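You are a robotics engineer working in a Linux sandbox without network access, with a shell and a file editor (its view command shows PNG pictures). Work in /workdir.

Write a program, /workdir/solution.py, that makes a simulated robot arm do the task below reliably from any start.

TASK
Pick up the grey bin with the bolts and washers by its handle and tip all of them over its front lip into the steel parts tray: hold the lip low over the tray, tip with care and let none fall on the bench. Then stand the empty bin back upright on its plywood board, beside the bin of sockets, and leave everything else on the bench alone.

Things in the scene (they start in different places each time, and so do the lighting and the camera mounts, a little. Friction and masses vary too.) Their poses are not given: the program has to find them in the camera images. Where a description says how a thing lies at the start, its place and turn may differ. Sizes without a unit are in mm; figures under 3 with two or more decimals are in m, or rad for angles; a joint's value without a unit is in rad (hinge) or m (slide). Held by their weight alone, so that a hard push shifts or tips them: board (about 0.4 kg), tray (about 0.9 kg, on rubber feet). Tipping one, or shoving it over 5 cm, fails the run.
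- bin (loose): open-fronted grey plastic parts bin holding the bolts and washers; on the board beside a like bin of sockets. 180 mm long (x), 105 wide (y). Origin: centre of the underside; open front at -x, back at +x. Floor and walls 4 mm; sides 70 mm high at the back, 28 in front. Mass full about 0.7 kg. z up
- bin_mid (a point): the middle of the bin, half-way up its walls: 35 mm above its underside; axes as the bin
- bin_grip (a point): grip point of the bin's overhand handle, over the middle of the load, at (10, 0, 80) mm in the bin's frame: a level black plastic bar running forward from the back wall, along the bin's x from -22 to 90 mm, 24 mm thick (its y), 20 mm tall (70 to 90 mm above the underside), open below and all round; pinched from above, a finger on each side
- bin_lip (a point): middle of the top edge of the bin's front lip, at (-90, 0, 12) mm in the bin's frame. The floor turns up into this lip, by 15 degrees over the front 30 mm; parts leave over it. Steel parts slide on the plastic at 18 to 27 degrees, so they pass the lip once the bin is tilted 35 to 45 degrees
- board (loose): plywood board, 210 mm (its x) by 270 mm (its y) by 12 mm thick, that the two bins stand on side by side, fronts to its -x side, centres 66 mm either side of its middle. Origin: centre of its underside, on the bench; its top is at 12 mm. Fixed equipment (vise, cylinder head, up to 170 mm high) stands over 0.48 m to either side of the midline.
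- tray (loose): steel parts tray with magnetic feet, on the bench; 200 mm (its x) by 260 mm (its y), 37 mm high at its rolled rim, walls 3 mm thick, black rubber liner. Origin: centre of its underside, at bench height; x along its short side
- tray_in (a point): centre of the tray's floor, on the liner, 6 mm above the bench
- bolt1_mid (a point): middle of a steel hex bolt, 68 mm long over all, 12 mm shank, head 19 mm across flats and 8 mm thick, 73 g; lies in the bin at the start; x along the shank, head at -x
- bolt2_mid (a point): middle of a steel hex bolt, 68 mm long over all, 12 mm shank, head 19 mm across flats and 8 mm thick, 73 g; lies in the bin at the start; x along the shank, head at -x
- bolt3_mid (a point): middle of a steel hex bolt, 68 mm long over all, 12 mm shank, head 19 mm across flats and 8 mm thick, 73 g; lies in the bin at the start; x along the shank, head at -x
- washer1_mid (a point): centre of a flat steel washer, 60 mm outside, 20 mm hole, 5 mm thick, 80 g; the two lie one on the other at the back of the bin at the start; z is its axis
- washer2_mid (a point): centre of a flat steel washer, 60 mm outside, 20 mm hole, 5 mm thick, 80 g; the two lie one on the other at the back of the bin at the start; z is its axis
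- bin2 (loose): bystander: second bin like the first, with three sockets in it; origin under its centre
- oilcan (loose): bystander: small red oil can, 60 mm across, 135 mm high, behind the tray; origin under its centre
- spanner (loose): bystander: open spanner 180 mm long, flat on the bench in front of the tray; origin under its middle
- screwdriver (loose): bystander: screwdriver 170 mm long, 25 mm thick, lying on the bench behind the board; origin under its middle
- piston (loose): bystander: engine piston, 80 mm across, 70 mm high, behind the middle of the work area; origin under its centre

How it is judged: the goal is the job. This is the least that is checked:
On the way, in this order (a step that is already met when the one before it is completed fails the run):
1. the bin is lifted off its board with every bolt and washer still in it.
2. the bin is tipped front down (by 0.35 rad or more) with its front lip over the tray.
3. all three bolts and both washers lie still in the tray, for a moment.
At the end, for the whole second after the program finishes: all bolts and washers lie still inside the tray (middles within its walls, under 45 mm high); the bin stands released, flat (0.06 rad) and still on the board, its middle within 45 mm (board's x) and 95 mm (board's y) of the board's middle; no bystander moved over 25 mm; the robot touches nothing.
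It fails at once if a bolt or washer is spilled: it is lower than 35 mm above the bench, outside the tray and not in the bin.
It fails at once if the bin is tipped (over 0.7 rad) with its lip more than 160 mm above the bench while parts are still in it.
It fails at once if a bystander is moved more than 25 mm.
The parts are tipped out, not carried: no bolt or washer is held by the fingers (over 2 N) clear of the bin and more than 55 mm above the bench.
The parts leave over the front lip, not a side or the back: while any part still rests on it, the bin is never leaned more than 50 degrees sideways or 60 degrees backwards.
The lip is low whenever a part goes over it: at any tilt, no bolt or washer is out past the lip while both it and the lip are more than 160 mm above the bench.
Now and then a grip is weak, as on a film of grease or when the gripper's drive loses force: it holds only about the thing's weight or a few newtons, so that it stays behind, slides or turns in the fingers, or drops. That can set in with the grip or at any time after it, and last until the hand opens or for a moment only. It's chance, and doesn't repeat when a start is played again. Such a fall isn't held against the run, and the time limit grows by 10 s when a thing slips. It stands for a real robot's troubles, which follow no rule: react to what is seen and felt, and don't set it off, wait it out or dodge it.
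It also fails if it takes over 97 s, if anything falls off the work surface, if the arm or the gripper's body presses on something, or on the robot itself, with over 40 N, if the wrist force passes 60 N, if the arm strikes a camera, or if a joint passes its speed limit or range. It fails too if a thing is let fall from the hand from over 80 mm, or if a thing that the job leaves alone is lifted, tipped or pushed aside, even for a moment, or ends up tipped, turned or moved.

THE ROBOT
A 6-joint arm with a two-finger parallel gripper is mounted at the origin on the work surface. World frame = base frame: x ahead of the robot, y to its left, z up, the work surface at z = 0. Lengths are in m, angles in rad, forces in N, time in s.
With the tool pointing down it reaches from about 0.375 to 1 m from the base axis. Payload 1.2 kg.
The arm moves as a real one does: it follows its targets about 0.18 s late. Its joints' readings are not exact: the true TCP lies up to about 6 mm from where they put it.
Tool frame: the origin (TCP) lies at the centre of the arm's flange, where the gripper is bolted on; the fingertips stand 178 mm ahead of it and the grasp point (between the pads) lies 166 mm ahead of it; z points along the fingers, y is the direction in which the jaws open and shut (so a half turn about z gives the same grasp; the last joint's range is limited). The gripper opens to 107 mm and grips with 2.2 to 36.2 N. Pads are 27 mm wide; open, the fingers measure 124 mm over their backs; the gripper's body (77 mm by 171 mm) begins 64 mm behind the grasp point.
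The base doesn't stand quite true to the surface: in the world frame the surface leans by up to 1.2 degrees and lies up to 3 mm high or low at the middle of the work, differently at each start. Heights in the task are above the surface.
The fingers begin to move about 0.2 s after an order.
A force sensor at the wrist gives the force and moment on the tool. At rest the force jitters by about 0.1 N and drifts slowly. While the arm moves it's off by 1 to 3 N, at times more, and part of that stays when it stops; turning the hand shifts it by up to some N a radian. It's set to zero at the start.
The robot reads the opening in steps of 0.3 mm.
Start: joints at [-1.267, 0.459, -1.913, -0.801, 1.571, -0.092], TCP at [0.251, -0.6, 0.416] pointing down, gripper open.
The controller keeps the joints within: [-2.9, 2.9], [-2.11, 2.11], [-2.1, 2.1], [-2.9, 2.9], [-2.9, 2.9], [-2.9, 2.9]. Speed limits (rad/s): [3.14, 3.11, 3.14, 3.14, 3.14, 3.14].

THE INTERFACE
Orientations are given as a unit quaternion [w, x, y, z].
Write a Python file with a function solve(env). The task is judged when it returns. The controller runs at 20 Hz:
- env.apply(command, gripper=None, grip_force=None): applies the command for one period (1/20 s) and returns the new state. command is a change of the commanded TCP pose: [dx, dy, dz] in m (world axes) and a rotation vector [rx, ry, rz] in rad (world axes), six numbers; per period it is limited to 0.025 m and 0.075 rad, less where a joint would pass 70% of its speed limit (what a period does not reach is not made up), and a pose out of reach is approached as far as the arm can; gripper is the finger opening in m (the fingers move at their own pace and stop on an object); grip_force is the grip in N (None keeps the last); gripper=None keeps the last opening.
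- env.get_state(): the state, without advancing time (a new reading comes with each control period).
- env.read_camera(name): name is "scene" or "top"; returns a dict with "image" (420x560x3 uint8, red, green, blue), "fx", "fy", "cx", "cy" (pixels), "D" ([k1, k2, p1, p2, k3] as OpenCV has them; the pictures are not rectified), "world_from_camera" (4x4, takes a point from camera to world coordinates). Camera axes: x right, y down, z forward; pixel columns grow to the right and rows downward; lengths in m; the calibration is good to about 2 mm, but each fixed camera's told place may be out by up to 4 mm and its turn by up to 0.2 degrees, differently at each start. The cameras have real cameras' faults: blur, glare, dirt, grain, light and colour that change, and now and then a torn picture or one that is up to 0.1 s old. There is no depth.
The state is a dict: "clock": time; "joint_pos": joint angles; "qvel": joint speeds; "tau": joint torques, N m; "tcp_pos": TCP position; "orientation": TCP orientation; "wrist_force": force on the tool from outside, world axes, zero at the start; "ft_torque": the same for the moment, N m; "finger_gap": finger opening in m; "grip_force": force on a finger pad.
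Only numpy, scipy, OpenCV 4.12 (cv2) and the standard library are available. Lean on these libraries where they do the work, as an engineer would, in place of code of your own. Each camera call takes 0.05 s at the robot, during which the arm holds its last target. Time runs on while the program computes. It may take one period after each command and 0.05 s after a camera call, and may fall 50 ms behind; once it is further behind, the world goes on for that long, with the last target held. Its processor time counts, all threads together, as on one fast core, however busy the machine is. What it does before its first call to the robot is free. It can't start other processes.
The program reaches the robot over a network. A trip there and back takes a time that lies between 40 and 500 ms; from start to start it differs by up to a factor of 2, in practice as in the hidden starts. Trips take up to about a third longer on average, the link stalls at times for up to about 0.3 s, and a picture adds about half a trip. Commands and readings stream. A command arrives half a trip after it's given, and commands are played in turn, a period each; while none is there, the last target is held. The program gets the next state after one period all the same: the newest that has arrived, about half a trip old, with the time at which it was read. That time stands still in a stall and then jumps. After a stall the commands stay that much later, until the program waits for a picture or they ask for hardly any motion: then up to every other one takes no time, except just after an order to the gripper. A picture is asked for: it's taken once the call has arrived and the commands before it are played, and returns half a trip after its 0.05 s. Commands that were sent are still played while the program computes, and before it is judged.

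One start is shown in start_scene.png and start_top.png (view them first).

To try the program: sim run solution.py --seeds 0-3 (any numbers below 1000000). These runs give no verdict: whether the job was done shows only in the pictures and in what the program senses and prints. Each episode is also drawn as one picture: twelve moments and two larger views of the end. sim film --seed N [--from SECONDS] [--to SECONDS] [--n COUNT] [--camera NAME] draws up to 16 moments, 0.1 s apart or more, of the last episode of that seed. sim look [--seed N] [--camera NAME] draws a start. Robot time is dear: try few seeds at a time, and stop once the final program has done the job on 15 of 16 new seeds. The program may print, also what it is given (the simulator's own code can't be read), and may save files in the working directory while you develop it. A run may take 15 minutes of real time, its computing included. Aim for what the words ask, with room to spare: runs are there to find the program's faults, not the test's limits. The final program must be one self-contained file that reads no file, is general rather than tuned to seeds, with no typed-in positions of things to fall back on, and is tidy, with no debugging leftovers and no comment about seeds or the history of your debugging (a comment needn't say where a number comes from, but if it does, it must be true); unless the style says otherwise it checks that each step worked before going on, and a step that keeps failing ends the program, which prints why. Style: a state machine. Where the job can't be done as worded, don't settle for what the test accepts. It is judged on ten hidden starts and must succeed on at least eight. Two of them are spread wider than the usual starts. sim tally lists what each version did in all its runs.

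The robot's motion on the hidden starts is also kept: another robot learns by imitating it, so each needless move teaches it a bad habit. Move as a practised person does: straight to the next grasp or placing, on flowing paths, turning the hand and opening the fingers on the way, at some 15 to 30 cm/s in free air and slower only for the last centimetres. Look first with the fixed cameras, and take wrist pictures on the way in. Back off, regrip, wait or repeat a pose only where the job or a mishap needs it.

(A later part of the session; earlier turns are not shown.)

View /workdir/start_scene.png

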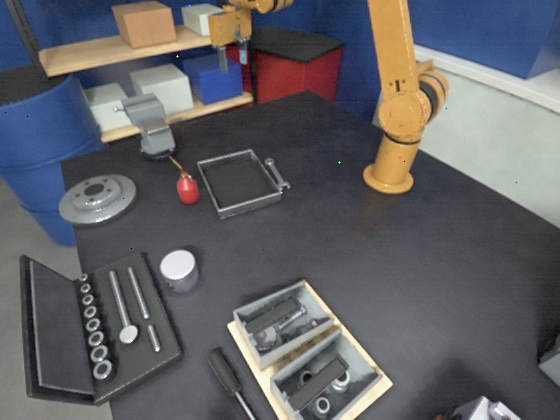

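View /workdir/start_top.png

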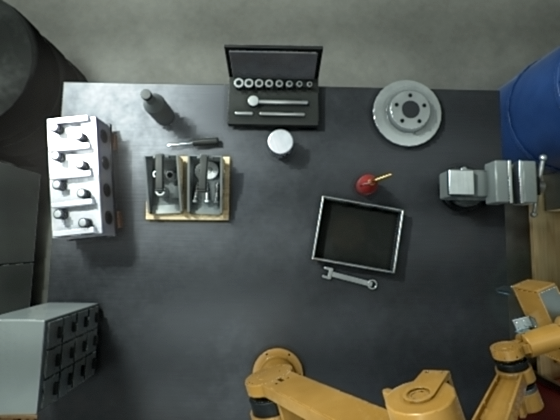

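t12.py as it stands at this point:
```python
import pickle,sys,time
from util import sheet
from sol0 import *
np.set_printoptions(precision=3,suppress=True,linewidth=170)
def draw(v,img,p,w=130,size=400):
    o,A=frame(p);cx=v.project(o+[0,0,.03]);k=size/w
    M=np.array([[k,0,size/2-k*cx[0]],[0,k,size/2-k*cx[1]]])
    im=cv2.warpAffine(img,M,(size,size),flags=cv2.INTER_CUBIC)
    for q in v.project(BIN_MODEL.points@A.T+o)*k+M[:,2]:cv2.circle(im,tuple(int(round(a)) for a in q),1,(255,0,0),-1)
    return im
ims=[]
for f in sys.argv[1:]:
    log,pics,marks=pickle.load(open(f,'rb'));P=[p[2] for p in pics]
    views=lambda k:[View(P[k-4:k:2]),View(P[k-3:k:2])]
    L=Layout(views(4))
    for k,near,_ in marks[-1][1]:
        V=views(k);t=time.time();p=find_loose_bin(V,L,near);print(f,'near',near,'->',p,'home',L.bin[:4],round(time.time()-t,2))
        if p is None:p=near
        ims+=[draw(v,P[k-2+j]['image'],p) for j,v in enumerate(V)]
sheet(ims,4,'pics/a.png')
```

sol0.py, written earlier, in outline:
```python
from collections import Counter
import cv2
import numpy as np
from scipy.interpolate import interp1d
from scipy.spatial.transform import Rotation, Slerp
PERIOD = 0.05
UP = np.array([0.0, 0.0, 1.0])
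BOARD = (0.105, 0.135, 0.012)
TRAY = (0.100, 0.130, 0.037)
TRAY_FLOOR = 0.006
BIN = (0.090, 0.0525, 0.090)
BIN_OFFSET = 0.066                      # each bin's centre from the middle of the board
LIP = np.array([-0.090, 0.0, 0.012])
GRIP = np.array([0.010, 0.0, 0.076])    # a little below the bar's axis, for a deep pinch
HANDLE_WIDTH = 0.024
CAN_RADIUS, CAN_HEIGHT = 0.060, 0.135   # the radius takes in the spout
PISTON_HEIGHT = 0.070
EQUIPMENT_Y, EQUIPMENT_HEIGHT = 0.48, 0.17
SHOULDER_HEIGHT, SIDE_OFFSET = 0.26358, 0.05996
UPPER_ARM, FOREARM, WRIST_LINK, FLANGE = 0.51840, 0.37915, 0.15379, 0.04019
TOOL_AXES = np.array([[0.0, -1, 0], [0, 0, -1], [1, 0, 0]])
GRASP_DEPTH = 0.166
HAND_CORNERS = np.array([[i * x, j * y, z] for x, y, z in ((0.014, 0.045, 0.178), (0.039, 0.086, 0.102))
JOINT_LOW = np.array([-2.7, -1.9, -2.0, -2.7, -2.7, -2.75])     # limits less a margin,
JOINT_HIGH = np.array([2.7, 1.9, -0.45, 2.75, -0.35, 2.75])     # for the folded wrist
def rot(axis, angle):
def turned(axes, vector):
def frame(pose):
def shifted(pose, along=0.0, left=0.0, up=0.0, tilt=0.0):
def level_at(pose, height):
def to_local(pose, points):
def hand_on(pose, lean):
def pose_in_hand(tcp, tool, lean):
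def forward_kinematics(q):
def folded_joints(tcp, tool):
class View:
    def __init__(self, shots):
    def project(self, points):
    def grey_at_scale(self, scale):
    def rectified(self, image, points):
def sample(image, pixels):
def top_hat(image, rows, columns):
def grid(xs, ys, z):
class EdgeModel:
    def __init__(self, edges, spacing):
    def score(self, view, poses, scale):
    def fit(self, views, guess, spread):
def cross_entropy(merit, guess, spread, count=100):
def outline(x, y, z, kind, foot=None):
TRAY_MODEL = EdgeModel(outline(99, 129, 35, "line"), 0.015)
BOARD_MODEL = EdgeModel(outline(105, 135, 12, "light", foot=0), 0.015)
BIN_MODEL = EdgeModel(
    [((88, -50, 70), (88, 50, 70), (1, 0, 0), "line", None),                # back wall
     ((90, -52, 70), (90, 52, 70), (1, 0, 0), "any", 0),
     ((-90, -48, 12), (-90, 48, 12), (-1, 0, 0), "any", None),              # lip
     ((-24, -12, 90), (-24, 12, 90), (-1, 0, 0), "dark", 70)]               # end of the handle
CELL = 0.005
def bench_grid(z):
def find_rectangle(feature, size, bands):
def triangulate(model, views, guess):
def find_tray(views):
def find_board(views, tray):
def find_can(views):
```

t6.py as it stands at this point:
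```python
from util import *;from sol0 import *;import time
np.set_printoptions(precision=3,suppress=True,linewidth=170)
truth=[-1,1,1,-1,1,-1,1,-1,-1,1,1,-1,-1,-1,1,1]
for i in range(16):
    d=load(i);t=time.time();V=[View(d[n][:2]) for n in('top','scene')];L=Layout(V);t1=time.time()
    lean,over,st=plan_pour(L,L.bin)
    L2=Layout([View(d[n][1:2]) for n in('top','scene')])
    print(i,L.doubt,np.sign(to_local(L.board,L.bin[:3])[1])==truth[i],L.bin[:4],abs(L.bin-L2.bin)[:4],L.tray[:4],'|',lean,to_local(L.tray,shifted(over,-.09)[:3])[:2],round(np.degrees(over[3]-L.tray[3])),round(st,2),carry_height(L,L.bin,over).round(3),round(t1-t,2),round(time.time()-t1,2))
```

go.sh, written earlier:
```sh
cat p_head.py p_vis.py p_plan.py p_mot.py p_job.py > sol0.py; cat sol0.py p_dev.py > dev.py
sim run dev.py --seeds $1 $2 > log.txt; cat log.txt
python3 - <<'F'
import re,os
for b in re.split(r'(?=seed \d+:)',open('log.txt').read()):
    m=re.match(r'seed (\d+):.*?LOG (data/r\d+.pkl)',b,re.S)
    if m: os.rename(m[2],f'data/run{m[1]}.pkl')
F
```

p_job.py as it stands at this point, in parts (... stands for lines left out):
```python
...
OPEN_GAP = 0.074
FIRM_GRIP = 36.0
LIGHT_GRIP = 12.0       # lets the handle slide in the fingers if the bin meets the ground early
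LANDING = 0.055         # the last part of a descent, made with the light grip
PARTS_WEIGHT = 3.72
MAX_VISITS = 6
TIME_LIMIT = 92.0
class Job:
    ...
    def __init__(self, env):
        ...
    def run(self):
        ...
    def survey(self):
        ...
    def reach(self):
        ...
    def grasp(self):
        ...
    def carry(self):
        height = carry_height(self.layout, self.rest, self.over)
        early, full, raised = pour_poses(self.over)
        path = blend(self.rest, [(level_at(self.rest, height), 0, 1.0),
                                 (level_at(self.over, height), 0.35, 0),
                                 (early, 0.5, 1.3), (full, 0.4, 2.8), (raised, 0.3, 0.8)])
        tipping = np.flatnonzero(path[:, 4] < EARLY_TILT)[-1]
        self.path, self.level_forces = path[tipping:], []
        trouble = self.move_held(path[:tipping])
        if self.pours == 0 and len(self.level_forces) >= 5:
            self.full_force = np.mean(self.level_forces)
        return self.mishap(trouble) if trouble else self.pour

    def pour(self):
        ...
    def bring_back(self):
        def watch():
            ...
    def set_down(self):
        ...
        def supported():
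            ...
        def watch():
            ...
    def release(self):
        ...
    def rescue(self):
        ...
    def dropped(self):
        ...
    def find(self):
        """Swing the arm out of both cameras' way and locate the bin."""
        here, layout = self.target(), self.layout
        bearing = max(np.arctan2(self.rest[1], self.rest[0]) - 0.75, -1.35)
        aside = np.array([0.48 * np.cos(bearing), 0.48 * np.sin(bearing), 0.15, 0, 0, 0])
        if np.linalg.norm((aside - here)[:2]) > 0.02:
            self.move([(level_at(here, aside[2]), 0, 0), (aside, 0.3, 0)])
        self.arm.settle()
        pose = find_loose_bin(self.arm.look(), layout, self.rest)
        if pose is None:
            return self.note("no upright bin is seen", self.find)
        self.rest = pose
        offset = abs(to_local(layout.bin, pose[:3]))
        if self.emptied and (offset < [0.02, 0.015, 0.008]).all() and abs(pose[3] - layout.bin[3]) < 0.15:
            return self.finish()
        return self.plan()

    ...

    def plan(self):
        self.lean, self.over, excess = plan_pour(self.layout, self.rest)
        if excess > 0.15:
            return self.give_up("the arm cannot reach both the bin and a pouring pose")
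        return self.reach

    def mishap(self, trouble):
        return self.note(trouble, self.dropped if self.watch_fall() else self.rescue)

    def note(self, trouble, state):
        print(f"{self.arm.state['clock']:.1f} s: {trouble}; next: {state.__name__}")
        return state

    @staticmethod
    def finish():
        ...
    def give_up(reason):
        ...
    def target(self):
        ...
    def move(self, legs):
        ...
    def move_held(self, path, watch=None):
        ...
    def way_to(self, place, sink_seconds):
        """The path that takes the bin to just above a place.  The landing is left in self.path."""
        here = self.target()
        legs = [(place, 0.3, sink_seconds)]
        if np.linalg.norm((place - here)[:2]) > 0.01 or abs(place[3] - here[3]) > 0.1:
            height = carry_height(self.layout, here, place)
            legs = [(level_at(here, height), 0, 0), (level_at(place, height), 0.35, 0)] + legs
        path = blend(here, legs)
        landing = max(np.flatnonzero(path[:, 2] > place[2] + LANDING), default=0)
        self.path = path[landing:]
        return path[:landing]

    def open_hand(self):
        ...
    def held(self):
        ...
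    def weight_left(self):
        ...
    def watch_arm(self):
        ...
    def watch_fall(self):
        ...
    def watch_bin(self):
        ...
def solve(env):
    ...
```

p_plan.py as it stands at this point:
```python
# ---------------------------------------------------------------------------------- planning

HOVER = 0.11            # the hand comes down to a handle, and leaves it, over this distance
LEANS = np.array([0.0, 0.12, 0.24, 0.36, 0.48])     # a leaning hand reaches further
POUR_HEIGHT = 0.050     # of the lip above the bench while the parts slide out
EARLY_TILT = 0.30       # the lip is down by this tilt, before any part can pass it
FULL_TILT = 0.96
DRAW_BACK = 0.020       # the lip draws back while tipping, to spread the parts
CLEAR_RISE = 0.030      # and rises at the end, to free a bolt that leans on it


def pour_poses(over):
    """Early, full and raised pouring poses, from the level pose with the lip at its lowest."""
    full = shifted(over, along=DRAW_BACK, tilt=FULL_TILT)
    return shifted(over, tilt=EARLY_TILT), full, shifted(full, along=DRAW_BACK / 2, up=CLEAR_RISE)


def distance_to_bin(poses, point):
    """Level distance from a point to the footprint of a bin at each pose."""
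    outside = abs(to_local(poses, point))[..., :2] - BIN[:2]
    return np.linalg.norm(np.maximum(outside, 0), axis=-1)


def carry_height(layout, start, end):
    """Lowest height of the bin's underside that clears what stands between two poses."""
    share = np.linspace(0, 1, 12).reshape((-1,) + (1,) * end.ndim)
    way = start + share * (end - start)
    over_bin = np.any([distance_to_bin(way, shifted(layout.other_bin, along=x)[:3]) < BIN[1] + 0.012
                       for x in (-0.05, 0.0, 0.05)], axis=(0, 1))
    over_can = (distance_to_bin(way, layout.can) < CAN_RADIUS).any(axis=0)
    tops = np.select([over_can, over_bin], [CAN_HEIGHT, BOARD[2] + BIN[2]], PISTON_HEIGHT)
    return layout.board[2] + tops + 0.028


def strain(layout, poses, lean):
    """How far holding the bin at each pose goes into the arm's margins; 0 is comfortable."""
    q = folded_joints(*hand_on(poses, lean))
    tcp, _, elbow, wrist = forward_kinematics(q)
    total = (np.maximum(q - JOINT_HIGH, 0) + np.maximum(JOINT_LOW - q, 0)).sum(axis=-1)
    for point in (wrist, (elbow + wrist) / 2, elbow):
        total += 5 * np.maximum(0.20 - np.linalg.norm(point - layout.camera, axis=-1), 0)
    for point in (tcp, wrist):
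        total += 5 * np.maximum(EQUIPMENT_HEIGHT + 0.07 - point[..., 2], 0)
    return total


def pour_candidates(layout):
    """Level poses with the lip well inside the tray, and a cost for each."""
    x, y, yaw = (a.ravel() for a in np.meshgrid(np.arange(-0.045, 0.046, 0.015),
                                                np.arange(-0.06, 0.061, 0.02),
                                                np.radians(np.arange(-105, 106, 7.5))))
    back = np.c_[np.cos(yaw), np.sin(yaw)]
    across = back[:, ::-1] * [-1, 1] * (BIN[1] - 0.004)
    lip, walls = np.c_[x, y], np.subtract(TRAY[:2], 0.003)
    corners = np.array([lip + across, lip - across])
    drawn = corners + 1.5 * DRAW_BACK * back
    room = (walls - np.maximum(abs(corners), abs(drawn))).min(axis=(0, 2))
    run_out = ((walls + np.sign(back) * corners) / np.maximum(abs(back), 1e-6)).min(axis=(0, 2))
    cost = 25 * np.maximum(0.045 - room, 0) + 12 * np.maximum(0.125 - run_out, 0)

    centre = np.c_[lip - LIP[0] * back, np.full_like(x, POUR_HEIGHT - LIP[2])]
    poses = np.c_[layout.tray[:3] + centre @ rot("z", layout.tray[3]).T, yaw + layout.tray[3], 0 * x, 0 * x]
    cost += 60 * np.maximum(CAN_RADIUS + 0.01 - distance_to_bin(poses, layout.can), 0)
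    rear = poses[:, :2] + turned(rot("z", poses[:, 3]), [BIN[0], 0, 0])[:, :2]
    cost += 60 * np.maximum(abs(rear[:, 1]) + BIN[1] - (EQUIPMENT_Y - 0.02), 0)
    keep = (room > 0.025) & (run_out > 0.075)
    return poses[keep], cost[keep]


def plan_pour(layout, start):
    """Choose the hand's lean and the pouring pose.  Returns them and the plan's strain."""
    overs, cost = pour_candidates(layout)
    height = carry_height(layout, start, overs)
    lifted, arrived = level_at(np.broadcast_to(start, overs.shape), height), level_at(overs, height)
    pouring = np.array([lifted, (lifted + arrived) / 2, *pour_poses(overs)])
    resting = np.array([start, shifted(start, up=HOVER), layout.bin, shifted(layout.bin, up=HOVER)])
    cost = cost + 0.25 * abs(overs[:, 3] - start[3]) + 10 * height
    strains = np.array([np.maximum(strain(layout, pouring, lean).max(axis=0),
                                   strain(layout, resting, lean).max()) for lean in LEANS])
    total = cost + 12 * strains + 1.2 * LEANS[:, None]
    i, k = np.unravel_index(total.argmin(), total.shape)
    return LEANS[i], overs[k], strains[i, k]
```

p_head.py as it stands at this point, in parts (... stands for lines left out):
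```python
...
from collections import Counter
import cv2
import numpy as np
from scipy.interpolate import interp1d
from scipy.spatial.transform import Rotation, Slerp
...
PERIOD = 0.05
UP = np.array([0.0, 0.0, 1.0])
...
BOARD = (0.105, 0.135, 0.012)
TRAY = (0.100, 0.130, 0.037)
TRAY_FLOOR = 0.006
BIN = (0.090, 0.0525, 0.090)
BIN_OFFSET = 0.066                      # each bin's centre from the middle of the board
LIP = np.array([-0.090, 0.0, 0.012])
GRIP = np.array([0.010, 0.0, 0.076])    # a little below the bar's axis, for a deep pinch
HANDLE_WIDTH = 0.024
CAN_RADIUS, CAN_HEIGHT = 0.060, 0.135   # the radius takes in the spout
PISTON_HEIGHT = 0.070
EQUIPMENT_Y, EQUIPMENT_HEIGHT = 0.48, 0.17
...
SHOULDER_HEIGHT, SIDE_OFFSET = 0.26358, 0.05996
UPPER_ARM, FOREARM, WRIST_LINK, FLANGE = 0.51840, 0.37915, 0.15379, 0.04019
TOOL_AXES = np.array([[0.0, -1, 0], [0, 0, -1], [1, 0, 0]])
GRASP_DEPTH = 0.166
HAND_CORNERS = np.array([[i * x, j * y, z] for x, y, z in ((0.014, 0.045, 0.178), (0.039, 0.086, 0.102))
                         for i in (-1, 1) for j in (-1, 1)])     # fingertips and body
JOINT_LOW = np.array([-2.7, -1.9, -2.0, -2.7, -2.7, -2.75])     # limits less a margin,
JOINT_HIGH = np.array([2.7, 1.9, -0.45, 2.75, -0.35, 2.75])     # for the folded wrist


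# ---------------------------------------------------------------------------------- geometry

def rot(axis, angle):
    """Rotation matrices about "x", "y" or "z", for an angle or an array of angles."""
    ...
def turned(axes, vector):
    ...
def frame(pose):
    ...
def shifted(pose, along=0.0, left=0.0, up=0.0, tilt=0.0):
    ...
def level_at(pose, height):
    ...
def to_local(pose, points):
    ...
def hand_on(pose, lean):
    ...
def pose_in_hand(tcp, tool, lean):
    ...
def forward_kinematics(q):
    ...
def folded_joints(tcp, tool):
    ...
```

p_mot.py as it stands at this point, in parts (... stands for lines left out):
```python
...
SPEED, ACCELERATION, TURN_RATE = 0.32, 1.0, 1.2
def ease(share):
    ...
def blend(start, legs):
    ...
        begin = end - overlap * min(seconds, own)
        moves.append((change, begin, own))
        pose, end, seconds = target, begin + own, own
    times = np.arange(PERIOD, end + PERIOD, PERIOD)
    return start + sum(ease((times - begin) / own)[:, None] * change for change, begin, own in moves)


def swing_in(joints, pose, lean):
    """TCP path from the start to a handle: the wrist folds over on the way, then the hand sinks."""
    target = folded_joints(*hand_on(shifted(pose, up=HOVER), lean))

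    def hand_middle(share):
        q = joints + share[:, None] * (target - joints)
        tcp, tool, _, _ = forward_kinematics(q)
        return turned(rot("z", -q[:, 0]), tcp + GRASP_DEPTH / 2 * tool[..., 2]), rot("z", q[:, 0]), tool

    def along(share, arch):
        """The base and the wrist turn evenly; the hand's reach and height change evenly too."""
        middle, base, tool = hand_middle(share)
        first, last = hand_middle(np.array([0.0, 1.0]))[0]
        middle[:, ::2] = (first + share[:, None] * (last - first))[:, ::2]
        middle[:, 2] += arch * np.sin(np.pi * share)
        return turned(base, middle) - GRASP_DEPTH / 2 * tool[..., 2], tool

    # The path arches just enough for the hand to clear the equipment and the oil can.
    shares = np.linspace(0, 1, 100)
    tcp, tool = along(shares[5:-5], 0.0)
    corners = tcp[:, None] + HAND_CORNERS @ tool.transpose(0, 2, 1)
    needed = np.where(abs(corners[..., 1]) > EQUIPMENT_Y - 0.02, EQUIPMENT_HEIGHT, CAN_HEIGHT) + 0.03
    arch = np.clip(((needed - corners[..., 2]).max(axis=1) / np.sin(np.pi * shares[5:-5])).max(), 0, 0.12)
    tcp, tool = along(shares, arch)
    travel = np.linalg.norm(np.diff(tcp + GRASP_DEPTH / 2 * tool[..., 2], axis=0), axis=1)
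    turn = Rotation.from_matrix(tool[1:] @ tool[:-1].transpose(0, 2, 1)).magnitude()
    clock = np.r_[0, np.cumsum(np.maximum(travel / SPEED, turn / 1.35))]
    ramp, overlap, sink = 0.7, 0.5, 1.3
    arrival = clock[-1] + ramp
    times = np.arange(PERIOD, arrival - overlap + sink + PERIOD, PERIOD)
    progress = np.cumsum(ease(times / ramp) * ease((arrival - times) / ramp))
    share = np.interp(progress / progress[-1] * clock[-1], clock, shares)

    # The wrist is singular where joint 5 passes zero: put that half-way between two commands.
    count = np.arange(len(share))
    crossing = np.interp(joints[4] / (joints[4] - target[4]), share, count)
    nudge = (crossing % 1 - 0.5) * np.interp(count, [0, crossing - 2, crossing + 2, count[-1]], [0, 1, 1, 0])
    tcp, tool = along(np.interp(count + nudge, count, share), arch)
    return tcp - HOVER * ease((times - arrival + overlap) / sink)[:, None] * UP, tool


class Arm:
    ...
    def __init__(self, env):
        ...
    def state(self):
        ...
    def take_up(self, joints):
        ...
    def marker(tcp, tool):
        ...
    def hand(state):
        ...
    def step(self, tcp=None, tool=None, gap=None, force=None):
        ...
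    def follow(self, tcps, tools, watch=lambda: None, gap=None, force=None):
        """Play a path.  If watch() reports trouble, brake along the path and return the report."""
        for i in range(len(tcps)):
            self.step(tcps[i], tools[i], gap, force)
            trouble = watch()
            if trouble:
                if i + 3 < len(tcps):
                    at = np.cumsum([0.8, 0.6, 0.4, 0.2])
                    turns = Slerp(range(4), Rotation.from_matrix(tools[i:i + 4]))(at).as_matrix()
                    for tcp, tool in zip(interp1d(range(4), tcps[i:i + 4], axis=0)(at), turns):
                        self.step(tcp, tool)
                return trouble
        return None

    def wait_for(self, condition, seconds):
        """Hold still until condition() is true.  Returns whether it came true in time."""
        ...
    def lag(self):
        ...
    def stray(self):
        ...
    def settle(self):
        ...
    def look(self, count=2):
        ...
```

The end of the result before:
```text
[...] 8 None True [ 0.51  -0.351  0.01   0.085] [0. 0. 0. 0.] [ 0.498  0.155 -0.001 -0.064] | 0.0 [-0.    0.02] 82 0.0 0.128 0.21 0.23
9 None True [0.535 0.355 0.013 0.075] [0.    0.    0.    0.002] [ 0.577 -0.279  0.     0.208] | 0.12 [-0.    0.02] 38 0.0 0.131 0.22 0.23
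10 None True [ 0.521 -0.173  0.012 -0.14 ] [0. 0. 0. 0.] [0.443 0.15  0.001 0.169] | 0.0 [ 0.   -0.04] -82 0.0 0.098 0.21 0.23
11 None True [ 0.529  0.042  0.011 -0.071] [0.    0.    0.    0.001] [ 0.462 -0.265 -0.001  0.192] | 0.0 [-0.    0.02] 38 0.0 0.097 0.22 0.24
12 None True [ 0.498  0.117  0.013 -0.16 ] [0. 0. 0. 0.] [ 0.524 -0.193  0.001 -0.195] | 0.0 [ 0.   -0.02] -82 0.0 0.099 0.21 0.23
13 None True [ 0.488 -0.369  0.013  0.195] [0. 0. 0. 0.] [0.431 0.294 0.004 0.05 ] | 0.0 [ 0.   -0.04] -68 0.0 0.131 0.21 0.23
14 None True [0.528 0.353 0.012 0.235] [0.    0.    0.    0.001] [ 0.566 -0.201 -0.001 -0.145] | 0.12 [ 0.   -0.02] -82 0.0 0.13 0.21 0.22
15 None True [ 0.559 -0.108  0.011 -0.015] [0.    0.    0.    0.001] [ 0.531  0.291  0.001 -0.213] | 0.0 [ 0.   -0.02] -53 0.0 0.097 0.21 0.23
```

```bash
cd /workdir; python3 - <<'E'
s=open('p_job.py').read()
a='''        offset = abs(to_local(layout.bin, pose[:3]))
        if self.emptied and (offset < [0.02, 0.015, 0.008]).all() and abs(pose[3] - layout.bin[3]) < 0.15:
'''
assert a in s
s=s.replace(a,'''        offset = np.r_[to_local(layout.bin, pose[:3])[:2], (pose - layout.bin)[3:]]
        if self.emptied and (abs(offset) < [0.02, 0.015, 0.15, 0.1, 0.1]).all():
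''')
open('p_job.py','w').write(s)
E
INJ="[('pour',0.1,1,0)]" bash go.sh 13 --film; INJ="[('pour',1.3,1,0)]" bash go.sh 14 --film;  INJ="[('carry',2.2,9,5)]" bash go.sh 15 --film; INJ="[('carry',2.0,1,0)]" bash go.sh 5 --film; for i in 13 14 15 5; do cp data/run$i.pkl drops/b$i.pkl; done; python3 t12.py drops/b*
```

View /workdir/pics/a.png

```text
seed 13: ran (33.66 s, 1.12 s of it while the program computed)
  peaks (forces smoothed over 0.04 s; joint_speed as a share of its limit): {'wrist_N': 16.29, 'joint_speed': 0.54}
  printed:
    plan [ 0.488 -0.369  0.013  0.195  0.     0.   ] [0.431 0.294 0.004 0.05  0.    0.   ] 0.0 [ 0.47  0.17  0.04 -1.13  0.    0.  ]
    11.7 s: the grip has gone weak; next: rescue
    12.1 s: the bin left the fingers; next: dropped
    [0.35, 0.38, 0.32, 0.41, 0.35, 0.36, 0.34, 0.34, 0.36, 0.31, 0.34, 0.31]
    found [ 0.48   0.19   0.021 -1.125  0.222  0.023]
    left -0.93 n=40
    done: the parts are tipped out and the bin is back on its board
    LOG data/r4206320.pkl [('survey', 1.3), ('reach', 1.3), ('grasp', 6.6), ('carry', 7.3), ('pour', 11.0), ('INJ', 11.1), ('rescue', 11.7), ('dropped', 12.2), ('find', 12.8), ('reach', 17.4), ('grasp', 20.1), ('carry', 20.7), ('pour', 22.8), ('bring_back', 25.9), ('set_down', 29.5), ('release', 31.1)]
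seed 13 drawn, picture: /workdir/pics/film_36_13.png
1 run
seed 14: ran (20.24 s, 1.17 s of it while the program computed)
  peaks (forces smoothed over 0.04 s; joint_speed as a share of its limit): {'wrist_N': 8.03, 'joint_speed': 0.56}
  printed:
    plan [0.528 0.353 0.012 0.235 0.    0.   ] [ 0.566 -0.201 -0.001 -0.145  0.     0.   ] 0.12 [ 0.56 -0.31  0.04 -1.59  0.    0.  ]
    13.2 s: the grip has gone weak; next: rescue
    13.6 s: the bin left the fingers; next: dropped
    [0.48, 0.45, 0.51, 0.49, 0.46, 0.37, 0.38, 0.43, 0.37, 0.37, 0.35, 0.42]
    stopped: the arm cannot reach both the bin and a pouring pose
    found [ 0.562 -0.378  0.051 -1.406 -0.277  0.043]
    LOG data/r3911669.pkl [('survey', 0.9), ('reach', 0.9), ('grasp', 6.5), ('carry', 7.1), ('pour', 11.4), ('INJ', 12.7), ('rescue', 13.2), ('dropped', 13.7), ('find', 14.2)]
seed 14 drawn, picture: /workdir/pics/film_37_14.png
1 run
seed 15: ran (35.18 s, 1.18 s of it while the program computed)
  peaks (forces smoothed over 0.04 s; joint_speed as a share of its limit): {'wrist_N': 10.5, 'joint_speed': 0.54}
  printed:
    plan [ 0.559 -0.108  0.011 -0.015  0.     0.   ] [ 0.531  0.291  0.001 -0.213  0.     0.   ] 0.0 [ 0.57  0.19  0.04 -1.13  0.    0.  ]
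    9.6 s: the grip has gone weak; next: rescue
    [0.65, 0.65, 0.65, 0.65, 0.64, 0.65, 0.64, 0.65, 0.61, 0.51, 0.64, 0.65]
    found [ 0.534  0.294  0.013 -1.784 -0.033 -0.005]
    left -1.29 n=20
    done: the parts are tipped out and the bin is back on its board
    LOG data/r3729870.pkl [('survey', 1.1), ('reach', 1.1), ('grasp', 6.3), ('carry', 6.9), ('INJ', 9.1), ('pour', 9.3), ('rescue', 9.6), ('set_down', 11.3), ('release', 13.8), ('find', 14.3), ('reach', 19.4), ('grasp', 22.6), ('carry', 23.2), ('pour', 25.4), ('bring_back', 28.5), ('set_down', 30.9), ('release', 32.7)]
seed 15 drawn, picture: /workdir/pics/film_38_15.png
1 run
seed 5: ran (28.98 s, 1.12 s of it while the program computed)
  peaks (forces smoothed over 0.04 s; joint_speed as a share of its limit): {'wrist_N': 8.35, 'joint_speed': 0.59}
  printed:
    plan [ 0.592 -0.293  0.013 -0.088  0.     0.   ] [0.44  0.115 0.001 0.07  0.    0.   ] 0.12 [ 0.47 -0.01  0.04 -1.24  0.    0.  ]
    9.2 s: the grip has gone weak; next: rescue
    9.8 s: the bin left the fingers; next: dropped
    [0.44, 0.28, 0.32, 0.39, 0.26, 0.28, 0.28, 0.27, 0.35, 0.28, 0.26, 0.43]
    found [ 0.486 -0.019  0.058 -1.111 -0.218  0.074]
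    left -0.55 n=21
    done: the parts are tipped out and the bin is back on its board
    LOG data/r3824356.pkl [('survey', 1.0), ('reach', 1.0), ('grasp', 6.2), ('carry', 6.8), ('INJ', 8.8), ('rescue', 9.2), ('dropped', 9.9), ('find', 10.5), ('reach', 14.7), ('grasp', 17.2), ('carry', 17.8), ('pour', 19.9), ('bring_back', 23.0), ('set_down', 25.5), ('release', 26.5)]
seed 5 drawn, picture: /workdir/pics/film_39_5.png
1 run
[0.35, 0.38, 0.32, 0.41, 0.35, 0.36, 0.34, 0.34, 0.36, 0.31, 0.34, 0.31]
drops/b13.pkl near [ 0.473  0.17   0.043 -1.128  0.417  0.   ] -> [ 0.48   0.19   0.021 -1.125  0.222  0.023] home [ 0.488 -0.369  0.013  0.195] 0.79
[0.48, 0.45, 0.51, 0.49, 0.46, 0.37, 0.38, 0.43, 0.37, 0.37, 0.35, 0.42]
drops/b14.pkl near [ 0.562 -0.326  0.039 -1.586  0.813  0.002] -> [ 0.562 -0.378  0.051 -1.406 -0.277  0.043] home [0.528 0.353 0.012 0.235] 0.79
[0.65, 0.65, 0.65, 0.65, 0.64, 0.65, 0.64, 0.65, 0.61, 0.51, 0.64, 0.65]
drops/b15.pkl near [ 0.531  0.291  0.015 -1.784  0.     0.   ] -> [ 0.534  0.294  0.013 -1.784 -0.033 -0.005] home [ 0.559 -0.108  0.011 -0.015] 0.76
[0.44, 0.28, 0.32, 0.39, 0.26, 0.28, 0.28, 0.27, 0.35, 0.28, 0.26, 0.43]
drops/b5.pkl near [ 0.472 -0.008  0.071 -1.235  0.171 -0.001] -> [ 0.486 -0.019  0.058 -1.111 -0.218  0.074] home [ 0.592 -0.293  0.013 -0.088] 0.77
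```

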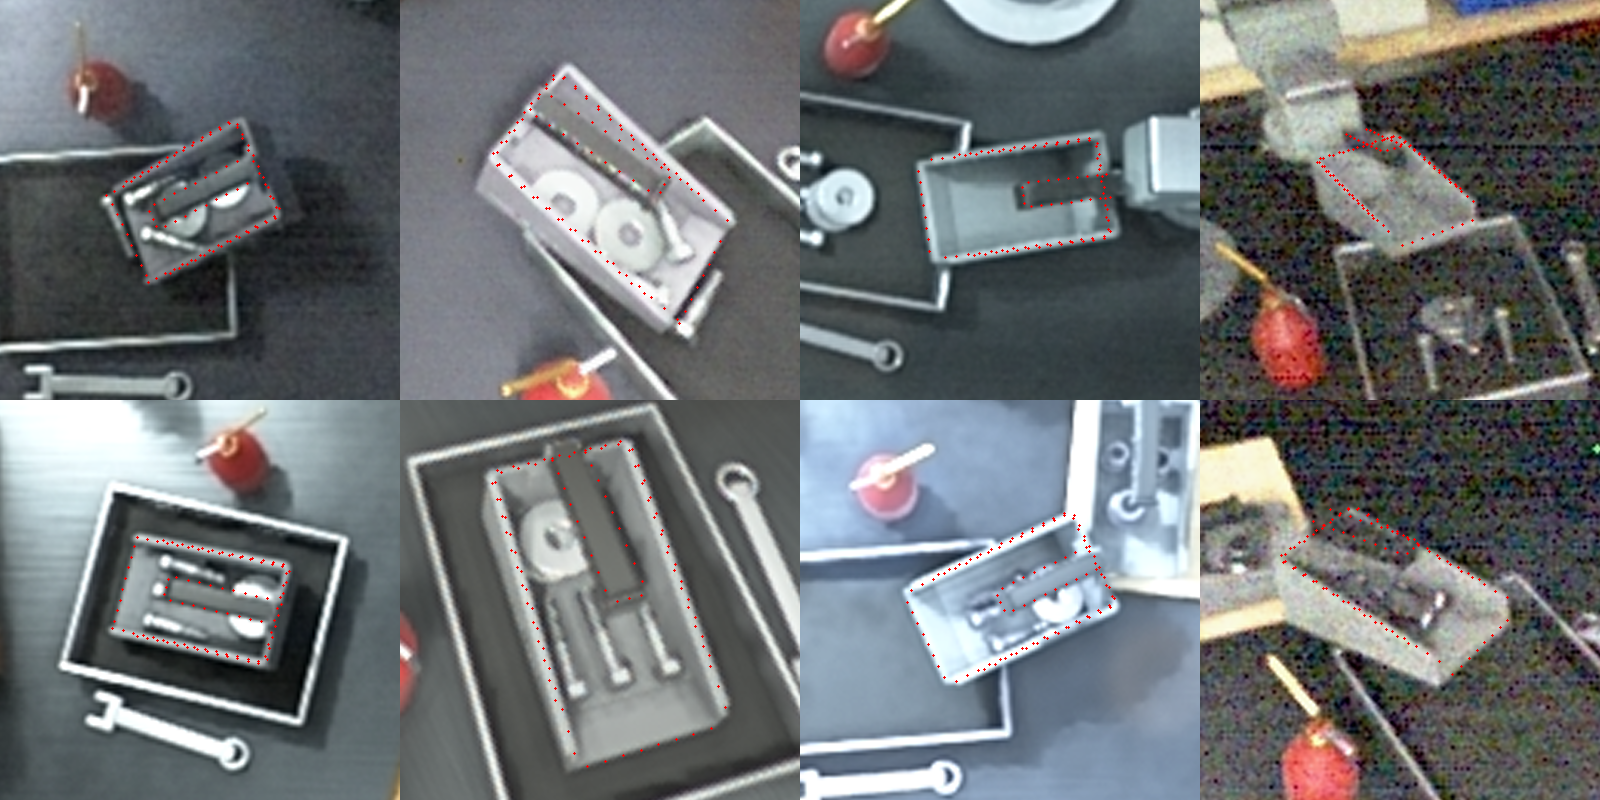

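```bash
cd /workdir; cat > t13.py <<'E'
import sys,pickle
from sol0 import *
import sol0
np.set_printoptions(precision=2,suppress=True,linewidth=170)
rng=np.random.default_rng(1);wide=float(sys.argv[1]);N=int(sys.argv[2])
box=np.array([[x,y,z] for x in np.linspace(-.09,.09,13) for y in np.linspace(-.0525,.0525,7) for z in [np.interp(x,[-.09,-.06],[.008,0])]])
q0=np.array([-1.267,0.459,-1.913,0,np.pi/2,-0.092]);q0[3]=np.pi/2-q0[1]+q0[2]
res=[]
for k in range(N):
    L=Layout.__new__(Layout);u=lambda a,b:(a+b)/2+(b-a)/2*wide*rng.uniform(-1,1)
    while 1:
        s=rng.choice([-1,1]);L.board=np.array([u(.47,.6),s*u(.1,.31),0,u(-.22,.22),0,0]);L.tray=np.array([u(.4,.59),-s*u(.11,.3),0,u(-.22,.22),0,0])
        if abs(L.board[1]-L.tray[1])>.33:break
    b=rng.choice([-1,1]);L.bin=shifted(L.board,left=b*.066,up=.012);L.other_bin=shifted(L.board,left=-b*.066,up=.012)
    L.can=shifted(L.tray,.16,rng.uniform(-.035,.035),.05)[:3];L.camera=np.array([.74,.44,.61])
    lean,over,st=plan_pour(L,L.bin)
    J=Job.__new__(Job);J.layout=L;J.lean=lean;J.over=over;J.rest=L.bin;J.pours=1;paths=[]
    J.move_held=lambda p,w=None:paths.append(p);J.carry();paths.append(J.path);end=J.path[-1];J.target=lambda:end
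    paths.append(J.way_to(L.bin,1.2));paths.append(J.path);P=np.vstack(paths)
    tcp,tool=hand_on(P,lean);q=folded_joints(tcp,tool);a,bb=swing_in(q0,L.bin,lean);qs=folded_joints(a[-40:],bb[-40:]);qq=np.vstack([q,qs])
    o,A=frame(P);W=box@A.transpose(0,2,1)+o[:,None]
    def clr(pose,lo,hi):
        l=to_local(pose,W);return np.linalg.norm(np.maximum(np.maximum(lo-l,l-hi),0),axis=-1).min()
    c2=min(clr(L.other_bin,[-.09,-.0525,0],[.09,.0525,.07]),clr(L.other_bin,[-.025,-.015,0],[.09,.015,.09]))
    cc=np.hypot(np.maximum(np.linalg.norm(W[...,:2]-L.can[:2],axis=-1)-.06,0),np.maximum(W[...,2]-.135,0)).min()
    l=to_local(L.tray,W);rim=np.hypot((abs(l[...,:2])-[.1,.13]).max(-1),np.maximum(l[...,2]-.037,0)).min()
    H=tcp[:,None]+HAND_CORNERS@tool.transpose(0,2,1);Aa=np.concatenate([W,H],1)
    eq=np.hypot(np.maximum(.48-abs(Aa[...,1]),0),np.maximum(Aa[...,2]-.17,0)).min()
    lip=to_local(L.tray,shifted(P,-.09)[:,:3]);t=P[:,4]>.2;t[len(paths[0])+len(paths[1]):]=False;room=([.097,.127]-abs(lip[t,:2])).min()
    _,_,el,wr=forward_kinematics(qq);cam=np.linalg.norm(wr-L.camera,axis=1).min()
    inward=np.sign(over[3]-L.tray[3])==np.sign(L.tray[1])
    step=max(Rotation.from_matrix(t[1:]@t[:-1].transpose(0,2,1)).magnitude().max() for t in(tool,bb))
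    r=[st,lean,inward,carry_height(L,L.bin,over),qq[:,3].max(),qq[:,2].min(),qq[:,2].max(),qq[:,4].max(),abs(qq[:,5]).max(),c2,cc,rim,eq,room,cam,step,abs(np.diff(q,axis=0)).max()*20,len(P)*.05,lip[P[:,4]>.38][0,2]];res.append(r)
    if st>.1 or r[4]>2.88:print(L.bin[:4],L.tray[:4],lean,over[3].round(2),round(st,2),round(r[4],2))
res=np.array(res,float)
for n,c in zip('strain lean inward height q4 q3min q3max q5 q6 bin2 can rim eq room cam step qd T lipz'.split(),res.T):print('%7s'%n,*['%.3f'%x for x in(c.min(),np.percentile(c,5),c.mean(),np.percentile(c,95),c.max())])
E
cat p_head.py p_vis.py p_plan.py p_mot.py p_job.py > sol0.py; python3 t13.py 1 100 > o1 & python3 t13.py 1.45 150 > o2; wait; cat o1 o2
```

```text
[0.59 0.37 0.01 0.06] [ 0.45 -0.25  0.   -0.12] 0.24 -1.7 0.1 2.64
[0.5  0.3  0.01 0.13] [ 0.57 -0.28  0.    0.18] 0.0 0.7 0.0 2.88
[ 0.6   0.35  0.01 -0.16] [ 0.55 -0.24  0.   -0.03] 0.24 -1.61 0.1 2.68
[ 0.58  0.35  0.01 -0.06] [ 0.53 -0.27  0.   -0.15] 0.12 0.89 0.1 2.77
[ 0.57  0.19  0.01 -0.16] [ 0.59 -0.27  0.    0.14] 0.0 -1.43 0.0 2.91
 strain 0.000 0.000 0.005 0.055 0.101
   lean 0.000 0.000 0.029 0.120 0.240
 inward 0.000 0.000 0.290 1.000 1.000
 height 0.098 0.098 0.117 0.130 0.163
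     q4 2.479 2.530 2.677 2.822 2.911
  q3min -1.984 -1.808 -1.540 -1.310 -1.162
  q3max -1.467 -1.350 -1.070 -0.801 -0.686
     q5 -1.048 -1.017 -0.732 -0.491 -0.392
     q6 0.477 0.881 1.597 1.939 1.950
   bin2 0.013 0.027 0.027 0.027 0.027
    can 0.000 0.000 0.029 0.060 0.064
    rim 0.023 0.024 0.031 0.045 0.048
     eq 0.015 0.028 0.118 0.223 0.249
   room 0.057 0.057 0.072 0.097 0.097
    cam 0.175 0.194 0.290 0.396 0.426
   step 0.068 0.068 0.068 0.068 0.068
     qd 1.103 1.151 1.416 1.722 1.899
      T 8.300 8.400 10.016 12.200 12.850
   lipz 0.038 0.038 0.038 0.038 0.038
[0.5  0.05 0.01 0.09] [ 0.58 -0.33  0.   -0.22] 0.0 0.82 0.0 2.88
[ 0.5  -0.08  0.01  0.05] [0.62 0.28 0.   0.19] 0.0 -0.99 0.0 2.89
[ 0.47 -0.28  0.01 -0.03] [0.62 0.33 0.   0.19] 0.12 -0.99 0.0 2.96
[ 0.57 -0.37  0.01 -0.09] [0.62 0.29 0.   0.31] 0.12 -1.0 0.03 2.92
[ 0.63  0.39  0.01 -0.26] [ 0.46 -0.19  0.    0.25] 0.48 -1.45 0.25 2.65
[ 0.64  0.42  0.01 -0.29] [ 0.58 -0.32  0.    0.26] 0.48 -0.27 0.3 2.83
[0.61 0.4  0.01 0.06] [ 0.5  -0.08  0.   -0.25] 0.24 1.06 0.17 2.77
[ 0.53 -0.07  0.01 -0.1 ] [ 0.63  0.33  0.   -0.27] 0.12 -0.92 0.0 2.91
[ 0.45  0.12  0.01 -0.11] [ 0.61 -0.29  0.   -0.07] 0.0 0.98 0.0 2.91
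[ 0.47 -0.32  0.01  0.27] [ 0.58  0.07  0.   -0.29] 0.0 1.15 0.0 2.88
[ 0.54 -0.26  0.01  0.25] [ 0.63  0.16  0.   -0.02] 0.0 1.42 0.0 2.95
[0.53 0.39 0.01 0.27] [ 0.61 -0.2   0.    0.05] 0.12 -1.39 0.0 2.9
[ 0.57 -0.13  0.01  0.29] [ 0.6   0.19  0.   -0.05] 0.0 1.39 0.0 2.91
[ 0.5  -0.32  0.01  0.01] [0.63 0.14 0.   0.03] 0.0 1.47 0.0 2.95
[ 0.58  0.16  0.01 -0.25] [ 0.62 -0.18  0.   -0.02] 0.0 -1.46 0.0 2.99
[ 0.56  0.19  0.01 -0.22] [ 0.52 -0.32  0.    0.26] 0.0 -0.26 0.0 3.34
 strain 0.000 0.000 0.012 0.067 0.299
   lean 0.000 0.000 0.049 0.240 0.480
 inward 0.000 0.000 0.327 1.000 1.000
 height 0.098 0.098 0.116 0.148 0.163
     q4 2.396 2.507 2.712 2.912 3.344
  q3min -2.026 -1.929 -1.570 -1.288 -1.177
  q3max -1.610 -1.358 -0.975 -0.587 -0.000
     q5 -1.055 -1.020 -0.747 -0.491 -0.357
     q6 0.408 0.937 1.570 1.933 1.970
   bin2 0.020 0.027 0.027 0.027 0.027
    can 0.000 0.000 0.029 0.060 0.064
    rim 0.022 0.023 0.031 0.044 0.048
     eq 0.000 0.000 0.099 0.214 0.252
   room 0.056 0.057 0.072 0.097 0.097
    cam 0.142 0.180 0.289 0.426 0.457
   step 0.067 0.068 0.068 0.068 0.068
     qd 1.094 1.154 1.408 1.743 3.440
      T 8.200 8.500 10.157 12.705 13.800
   lipz 0.038 0.038 0.038 0.038 0.038
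```

```bash
cd /workdir; python3 - <<'E'
def sub(f,*pairs):
    s=open(f).read()
    for a,b in pairs:
        assert a in s,(f,a); s=s.replace(a,b)
    open(f,'w').write(s)
s=open('p_plan.py').read()
a=s.index('def strain');b=s.index('def pour_candidates')
s=s[:a]+'''def strain(layout, poses, lean):
    """Worst overrun of the joint margins, and of the clearances, over a series of held poses."""
    q = folded_joints(*hand_on(poses, lean))
    tcp, _, elbow, wrist = forward_kinematics(q)
    joints = np.maximum(q - JOINT_HIGH, JOINT_LOW - q).max(axis=-1)
    crowding = [0.20 - np.linalg.norm(point - layout.camera, axis=-1) for point in (wrist, (elbow + wrist) / 2)]
    crowding += [EQUIPMENT_HEIGHT + 0.07 - point[..., 2] for point in (tcp, wrist)]
    return np.maximum([joints.max(axis=0), np.max(crowding, axis=(0, 1))], 0)


'''+s[b:]
a=s.index('def plan_pour')
s=s[:a]+'''def plan_pour(layout, start, emptied):
    """Choose the hand's lean and the pouring pose.  Returns both, and the joint margins' overrun."""
    overs, cost = pour_candidates(layout)
    height = carry_height(layout, start, overs)
    cost += 0.25 * abs(overs[:, 3] - start[3]) + np.linalg.norm((overs - start)[:, :2], axis=1) + 20 * height
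    lifted, arrived = level_at(np.broadcast_to(start, overs.shape), height), level_at(overs, height)
    early, full, raised = pour_poses(overs)
    pouring = np.array([(lifted + arrived) / 2, arrived, early, full, raised, (raised + arrived) / 2])
    resting = np.array([start, shifted(start, up=HOVER), layout.bin, shifted(layout.bin, up=HOVER)])

    options = []
    for lean in LEANS:
        worst = strain(layout, resting[:, None], lean)
        if not emptied:
            worst = np.maximum(worst, strain(layout, pouring, lean))
        joints, crowding = np.broadcast_to(worst, (2, len(overs)))
        total = cost + 15 * joints + 300 * joints ** 2 + 25 * crowding + 1.2 * abs(lean)
        k = total.argmin()
        options.append((total[k], lean, overs[k], joints[k]))
    return min(options, key=lambda option: option[0])[1:]


'''
s=s.replace("FULL_TILT = 0.96","FULL_TILT = 0.93").replace("LEANS = np.array([0.0, 0.12, 0.24, 0.36, 0.48])     # a leaning hand reaches further","LEANS = (-0.12, 0.0, 0.12, 0.24, 0.36, 0.48)    # of the hand on the handle; leaning adds reach")
s=s.replace("layout.can) < CAN_RADIUS).any","layout.can) < CAN_RADIUS + 0.005).any")
s=s.replace("    return poses[keep], cost[keep]","    keep &= cost < cost[keep].min() + 1.5\n    return poses[keep], cost[keep]")
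open('p_plan.py','w').write(s)
sub('p_head.py',("-0.45, 2.75, -0.35","-0.45, 2.77, -0.35"))
sub('p_job.py',("plan_pour(self.layout, self.rest)","plan_pour(self.layout, self.rest, self.emptied)"),
("excess > 0.15","excess > 0.12"),
("(early, 0.5, 1.3)","(early, corner(height, 0.5), 1.3)"),
("(level_at(self.over, height), 0.35, 0)","(level_at(self.over, height), 0.35, 0)"),
("(level_at(place, height), 0.35, 0)]","(level_at(place, height), corner(height, 0.35), 0)]"),
('''        return None


def solve''','''        return self.watch_arm()


def solve'''),
('''    def mishap(self, trouble):
''','''    def mishap(self, trouble):
        if self.watch_arm():
            self.arm.settle()
'''))
sub('p_mot.py',('def swing_in','''def corner(height, overlap):
    """Overlap of two legs at the tray: next to none if the way is so high because of the can."""
    return 0.1 if height > CAN_HEIGHT + 0.015 else overlap


def swing_in'''))
for f in('t6.py','t13.py'):
    s=open(f).read().replace("plan_pour(L,L.bin)","plan_pour(L,L.bin,False)");open(f,'w').write(s)
s=open('t13.py').read().replace("st>.1 or r[4]>2.88","st>.08 or r[4]>2.86 or cc<.003 or eq<.01").replace("round(r[4],2))","round(r[4],2),'can %.3f eq %.3f h %.3f'%(cc,eq,r[3]))");open('t13.py','w').write(s)
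E
cat p_head.py p_vis.py p_plan.py p_mot.py p_job.py > sol0.py; python3 t13.py 1 100 > o1 & python3 t13.py 1.45 150 > o2 & python3 t6.py | cut -c1-12,70- ; wait; cat o1 o2
python3 - <<'E'
from sol0 import *;import pickle
log,pics,marks=pickle.load(open('drops/b14.pkl','rb'));P=[p[2] for p in pics];L=Layout([View(P[0:4:2]),View(P[1:4:2])])
print(plan_pour(L,np.array([ 0.562,-0.378,0.051,-1.406,-0.277,0.043]),False))
E
```

```text
0 None True 0.003 0.115] | 0.0 [-0.   -0.04] -82 0.0 0.131 0.21 0.22
1 None True .001 -0.042] | 0.0 [-0.    0.04] 68 0.01 0.132 0.2 0.21
2 None True 1  0.001 -0.22 ] | 0.0 [-0.   -0.04] -60 0.0 0.096 0.2 0.21
3 None True 07 -0.133 -0.002 -0.168] | 0.0 [0.   0.04] 68 0.0 0.098 0.2 0.21
4 None True  0.496  0.301  0.002 -0.164] | 0.0 [-0.   -0.04] -60 0.0 0.102 0.2 0.21
5 None True 0.001 0.07 ] | 0.12 [ 0.   -0.04] -75 0.0 0.131 0.2 0.21
6 None True  0.586  0.254 -0.    -0.084] | -0.12 [ 0.   -0.04] -68 0.0 0.098 0.2 0.21
7 None True 8 -0.     0.158] | -0.12 [-0.    0.04] 68 0.0 0.1 0.2 0.22
8 None True 5 -0.001 -0.064] | 0.0 [ 0.   -0.04] -75 0.0 0.128 0.2 0.22
9 None True 77 -0.279  0.     0.208] | 0.12 [-0.    0.04] 38 0.0 0.131 0.2 0.21
10 None True 0.001 0.169] | 0.0 [ 0.   -0.04] -82 0.0 0.098 0.2 0.22
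11 None True[ 0.462 -0.265 -0.001  0.192] | -0.12 [0.   0.02] 60 0.0 0.097 0.2 0.21
12 None True93  0.001 -0.195] | 0.0 [0.   0.04] 75 0.0 0.099 0.2 0.21
13 None True 0.004 0.05 ] | 0.0 [ 0.   -0.04] -68 0.0 0.131 0.2 0.21
14 None True566 -0.201 -0.001 -0.145] | 0.12 [0.   0.04] 68 0.0 0.13 0.2 0.22
15 None True[ 0.531  0.291  0.001 -0.213] | 0.0 [ 0.   -0.02] -53 0.0 0.097 0.2 0.21
[0.54 0.35 0.01 0.1 ] [ 0.51 -0.16  0.    0.12] 0.12 -1.58 0.0 2.65 can 0.002 eq 0.044 h 0.130
[0.59 0.37 0.01 0.06] [ 0.45 -0.25  0.   -0.12] 0.24 -1.7 0.0 2.65 can 0.002 eq 0.024 h 0.130
 strain 0.000 0.000 0.001 0.002 0.032
   lean -0.120 -0.120 0.013 0.240 0.240
 inward 0.000 0.000 0.060 1.000 1.000
 height 0.098 0.098 0.116 0.130 0.130
     q4 2.465 2.568 2.678 2.766 2.773
  q3min -1.924 -1.790 -1.525 -1.298 -1.257
  q3max -1.468 -1.336 -1.098 -0.834 -0.786
     q5 -1.062 -1.026 -0.789 -0.525 -0.406
     q6 0.819 1.111 1.840 2.224 2.283
   bin2 0.015 0.025 0.027 0.027 0.027
    can 0.002 0.009 0.044 0.062 0.065
    rim 0.024 0.025 0.028 0.035 0.048
     eq 0.017 0.030 0.150 0.244 0.273
   room 0.057 0.057 0.064 0.081 0.097
    cam 0.181 0.201 0.304 0.397 0.437
   step 0.068 0.068 0.068 0.068 0.068
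     qd 1.118 1.212 1.516 1.735 1.771
      T 8.300 8.595 9.592 11.405 12.850
   lipz 0.038 0.038 0.038 0.038 0.038
[ 0.55 -0.41  0.01  0.29] [ 0.56  0.22  0.   -0.14] 0.24 -1.06 0.0 2.74 can 0.012 eq 0.000 h 0.130
[0.47 0.42 0.01 0.16] [ 0.46 -0.24  0.   -0.08] 0.0 0.97 0.0 2.75 can 0.040 eq 0.000 h 0.130
[ 0.49 -0.41  0.01 -0.21] [ 0.53  0.08  0.   -0.26] 0.12 -1.44 0.0 2.66 can 0.043 eq 0.000 h 0.130
[ 0.6   0.38  0.01 -0.29] [ 0.54 -0.19  0.   -0.05] 0.24 -1.62 0.0 2.76 can 0.011 eq 0.005 h 0.130
[ 0.63  0.39  0.01 -0.26] [ 0.46 -0.19  0.    0.25] 0.36 -1.32 0.0 2.8 can 0.028 eq 0.000 h 0.163
[ 0.51 -0.38  0.01 -0.23] [ 0.47  0.21  0.   -0.04] 0.12 -1.09 0.0 2.65 can 0.039 eq 0.004 h 0.130
[ 0.64  0.42  0.01 -0.29] [ 0.58 -0.32  0.    0.26] 0.48 -0.4 0.0 2.8 can 0.013 eq 0.000 h 0.163
[0.61 0.27 0.01 0.08] [ 0.63 -0.27  0.    0.21] 0.24 -1.36 0.0 2.97 can 0.005 eq 0.033 h 0.098
[0.61 0.4  0.01 0.06] [ 0.5  -0.08  0.   -0.25] 0.24 0.92 0.02 2.77 can 0.050 eq 0.000 h 0.130
[ 0.6  -0.4   0.01 -0.03] [ 0.56  0.19  0.   -0.14] 0.24 -0.66 0.0 2.75 can 0.012 eq 0.000 h 0.130
[0.59 0.42 0.01 0.29] [ 0.54 -0.15  0.    0.08] 0.24 0.74 0.0 2.72 can 0.009 eq 0.000 h 0.130
[0.53 0.41 0.01 0.13] [ 0.51 -0.19  0.   -0.02] 0.12 -1.59 0.0 2.75 can 0.009 eq 0.000 h 0.130
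[0.45 0.4  0.01 0.07] [ 0.41 -0.16  0.    0.05] 0.0 -1.65 0.0 2.68 can 0.007 eq 0.000 h 0.130
[0.53 0.39 0.01 0.27] [ 0.61 -0.2   0.    0.05] 0.12 1.1 0.01 2.76 can 0.063 eq 0.000 h 0.130
[ 0.49 -0.39  0.01  0.27] [ 0.56  0.13  0.   -0.02] 0.0 -1.46 0.0 2.75 can 0.050 eq 0.000 h 0.130
[ 0.42 -0.39  0.01 -0.3 ] [ 0.44  0.25  0.   -0.11] -0.12 -1.55 0.0 2.75 can 0.055 eq 0.000 h 0.130
 strain 0.000 0.000 0.001 0.009 0.024
   lean -0.120 -0.120 0.050 0.240 0.480
 inward 0.000 0.000 0.080 1.000 1.000
 height 0.098 0.098 0.114 0.130 0.163
     q4 2.396 2.546 2.696 2.769 2.965
  q3min -1.994 -1.901 -1.561 -1.290 -1.180
  q3max -1.569 -1.390 -1.021 -0.678 -0.386
     q5 -1.079 -1.047 -0.773 -0.415 -0.337
     q6 0.657 1.044 1.759 2.203 2.308
   bin2 0.016 0.027 0.027 0.027 0.027
    can 0.005 0.010 0.041 0.064 0.075
    rim 0.020 0.022 0.028 0.042 0.048
     eq 0.000 0.000 0.118 0.231 0.258
   room 0.038 0.057 0.065 0.090 0.097
    cam 0.143 0.185 0.302 0.434 0.457
   step 0.068 0.068 0.068 0.068 0.068
     qd 1.149 1.213 1.495 1.742 2.261
      T 8.250 8.523 9.745 12.110 14.550
   lipz 0.038 0.038 0.038 0.038 0.038
(0.48, array([ 0.57352714, -0.31015591,  0.03714437, -1.45411421,  0.        ,
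        0.        ]), np.float64(0.0))
```

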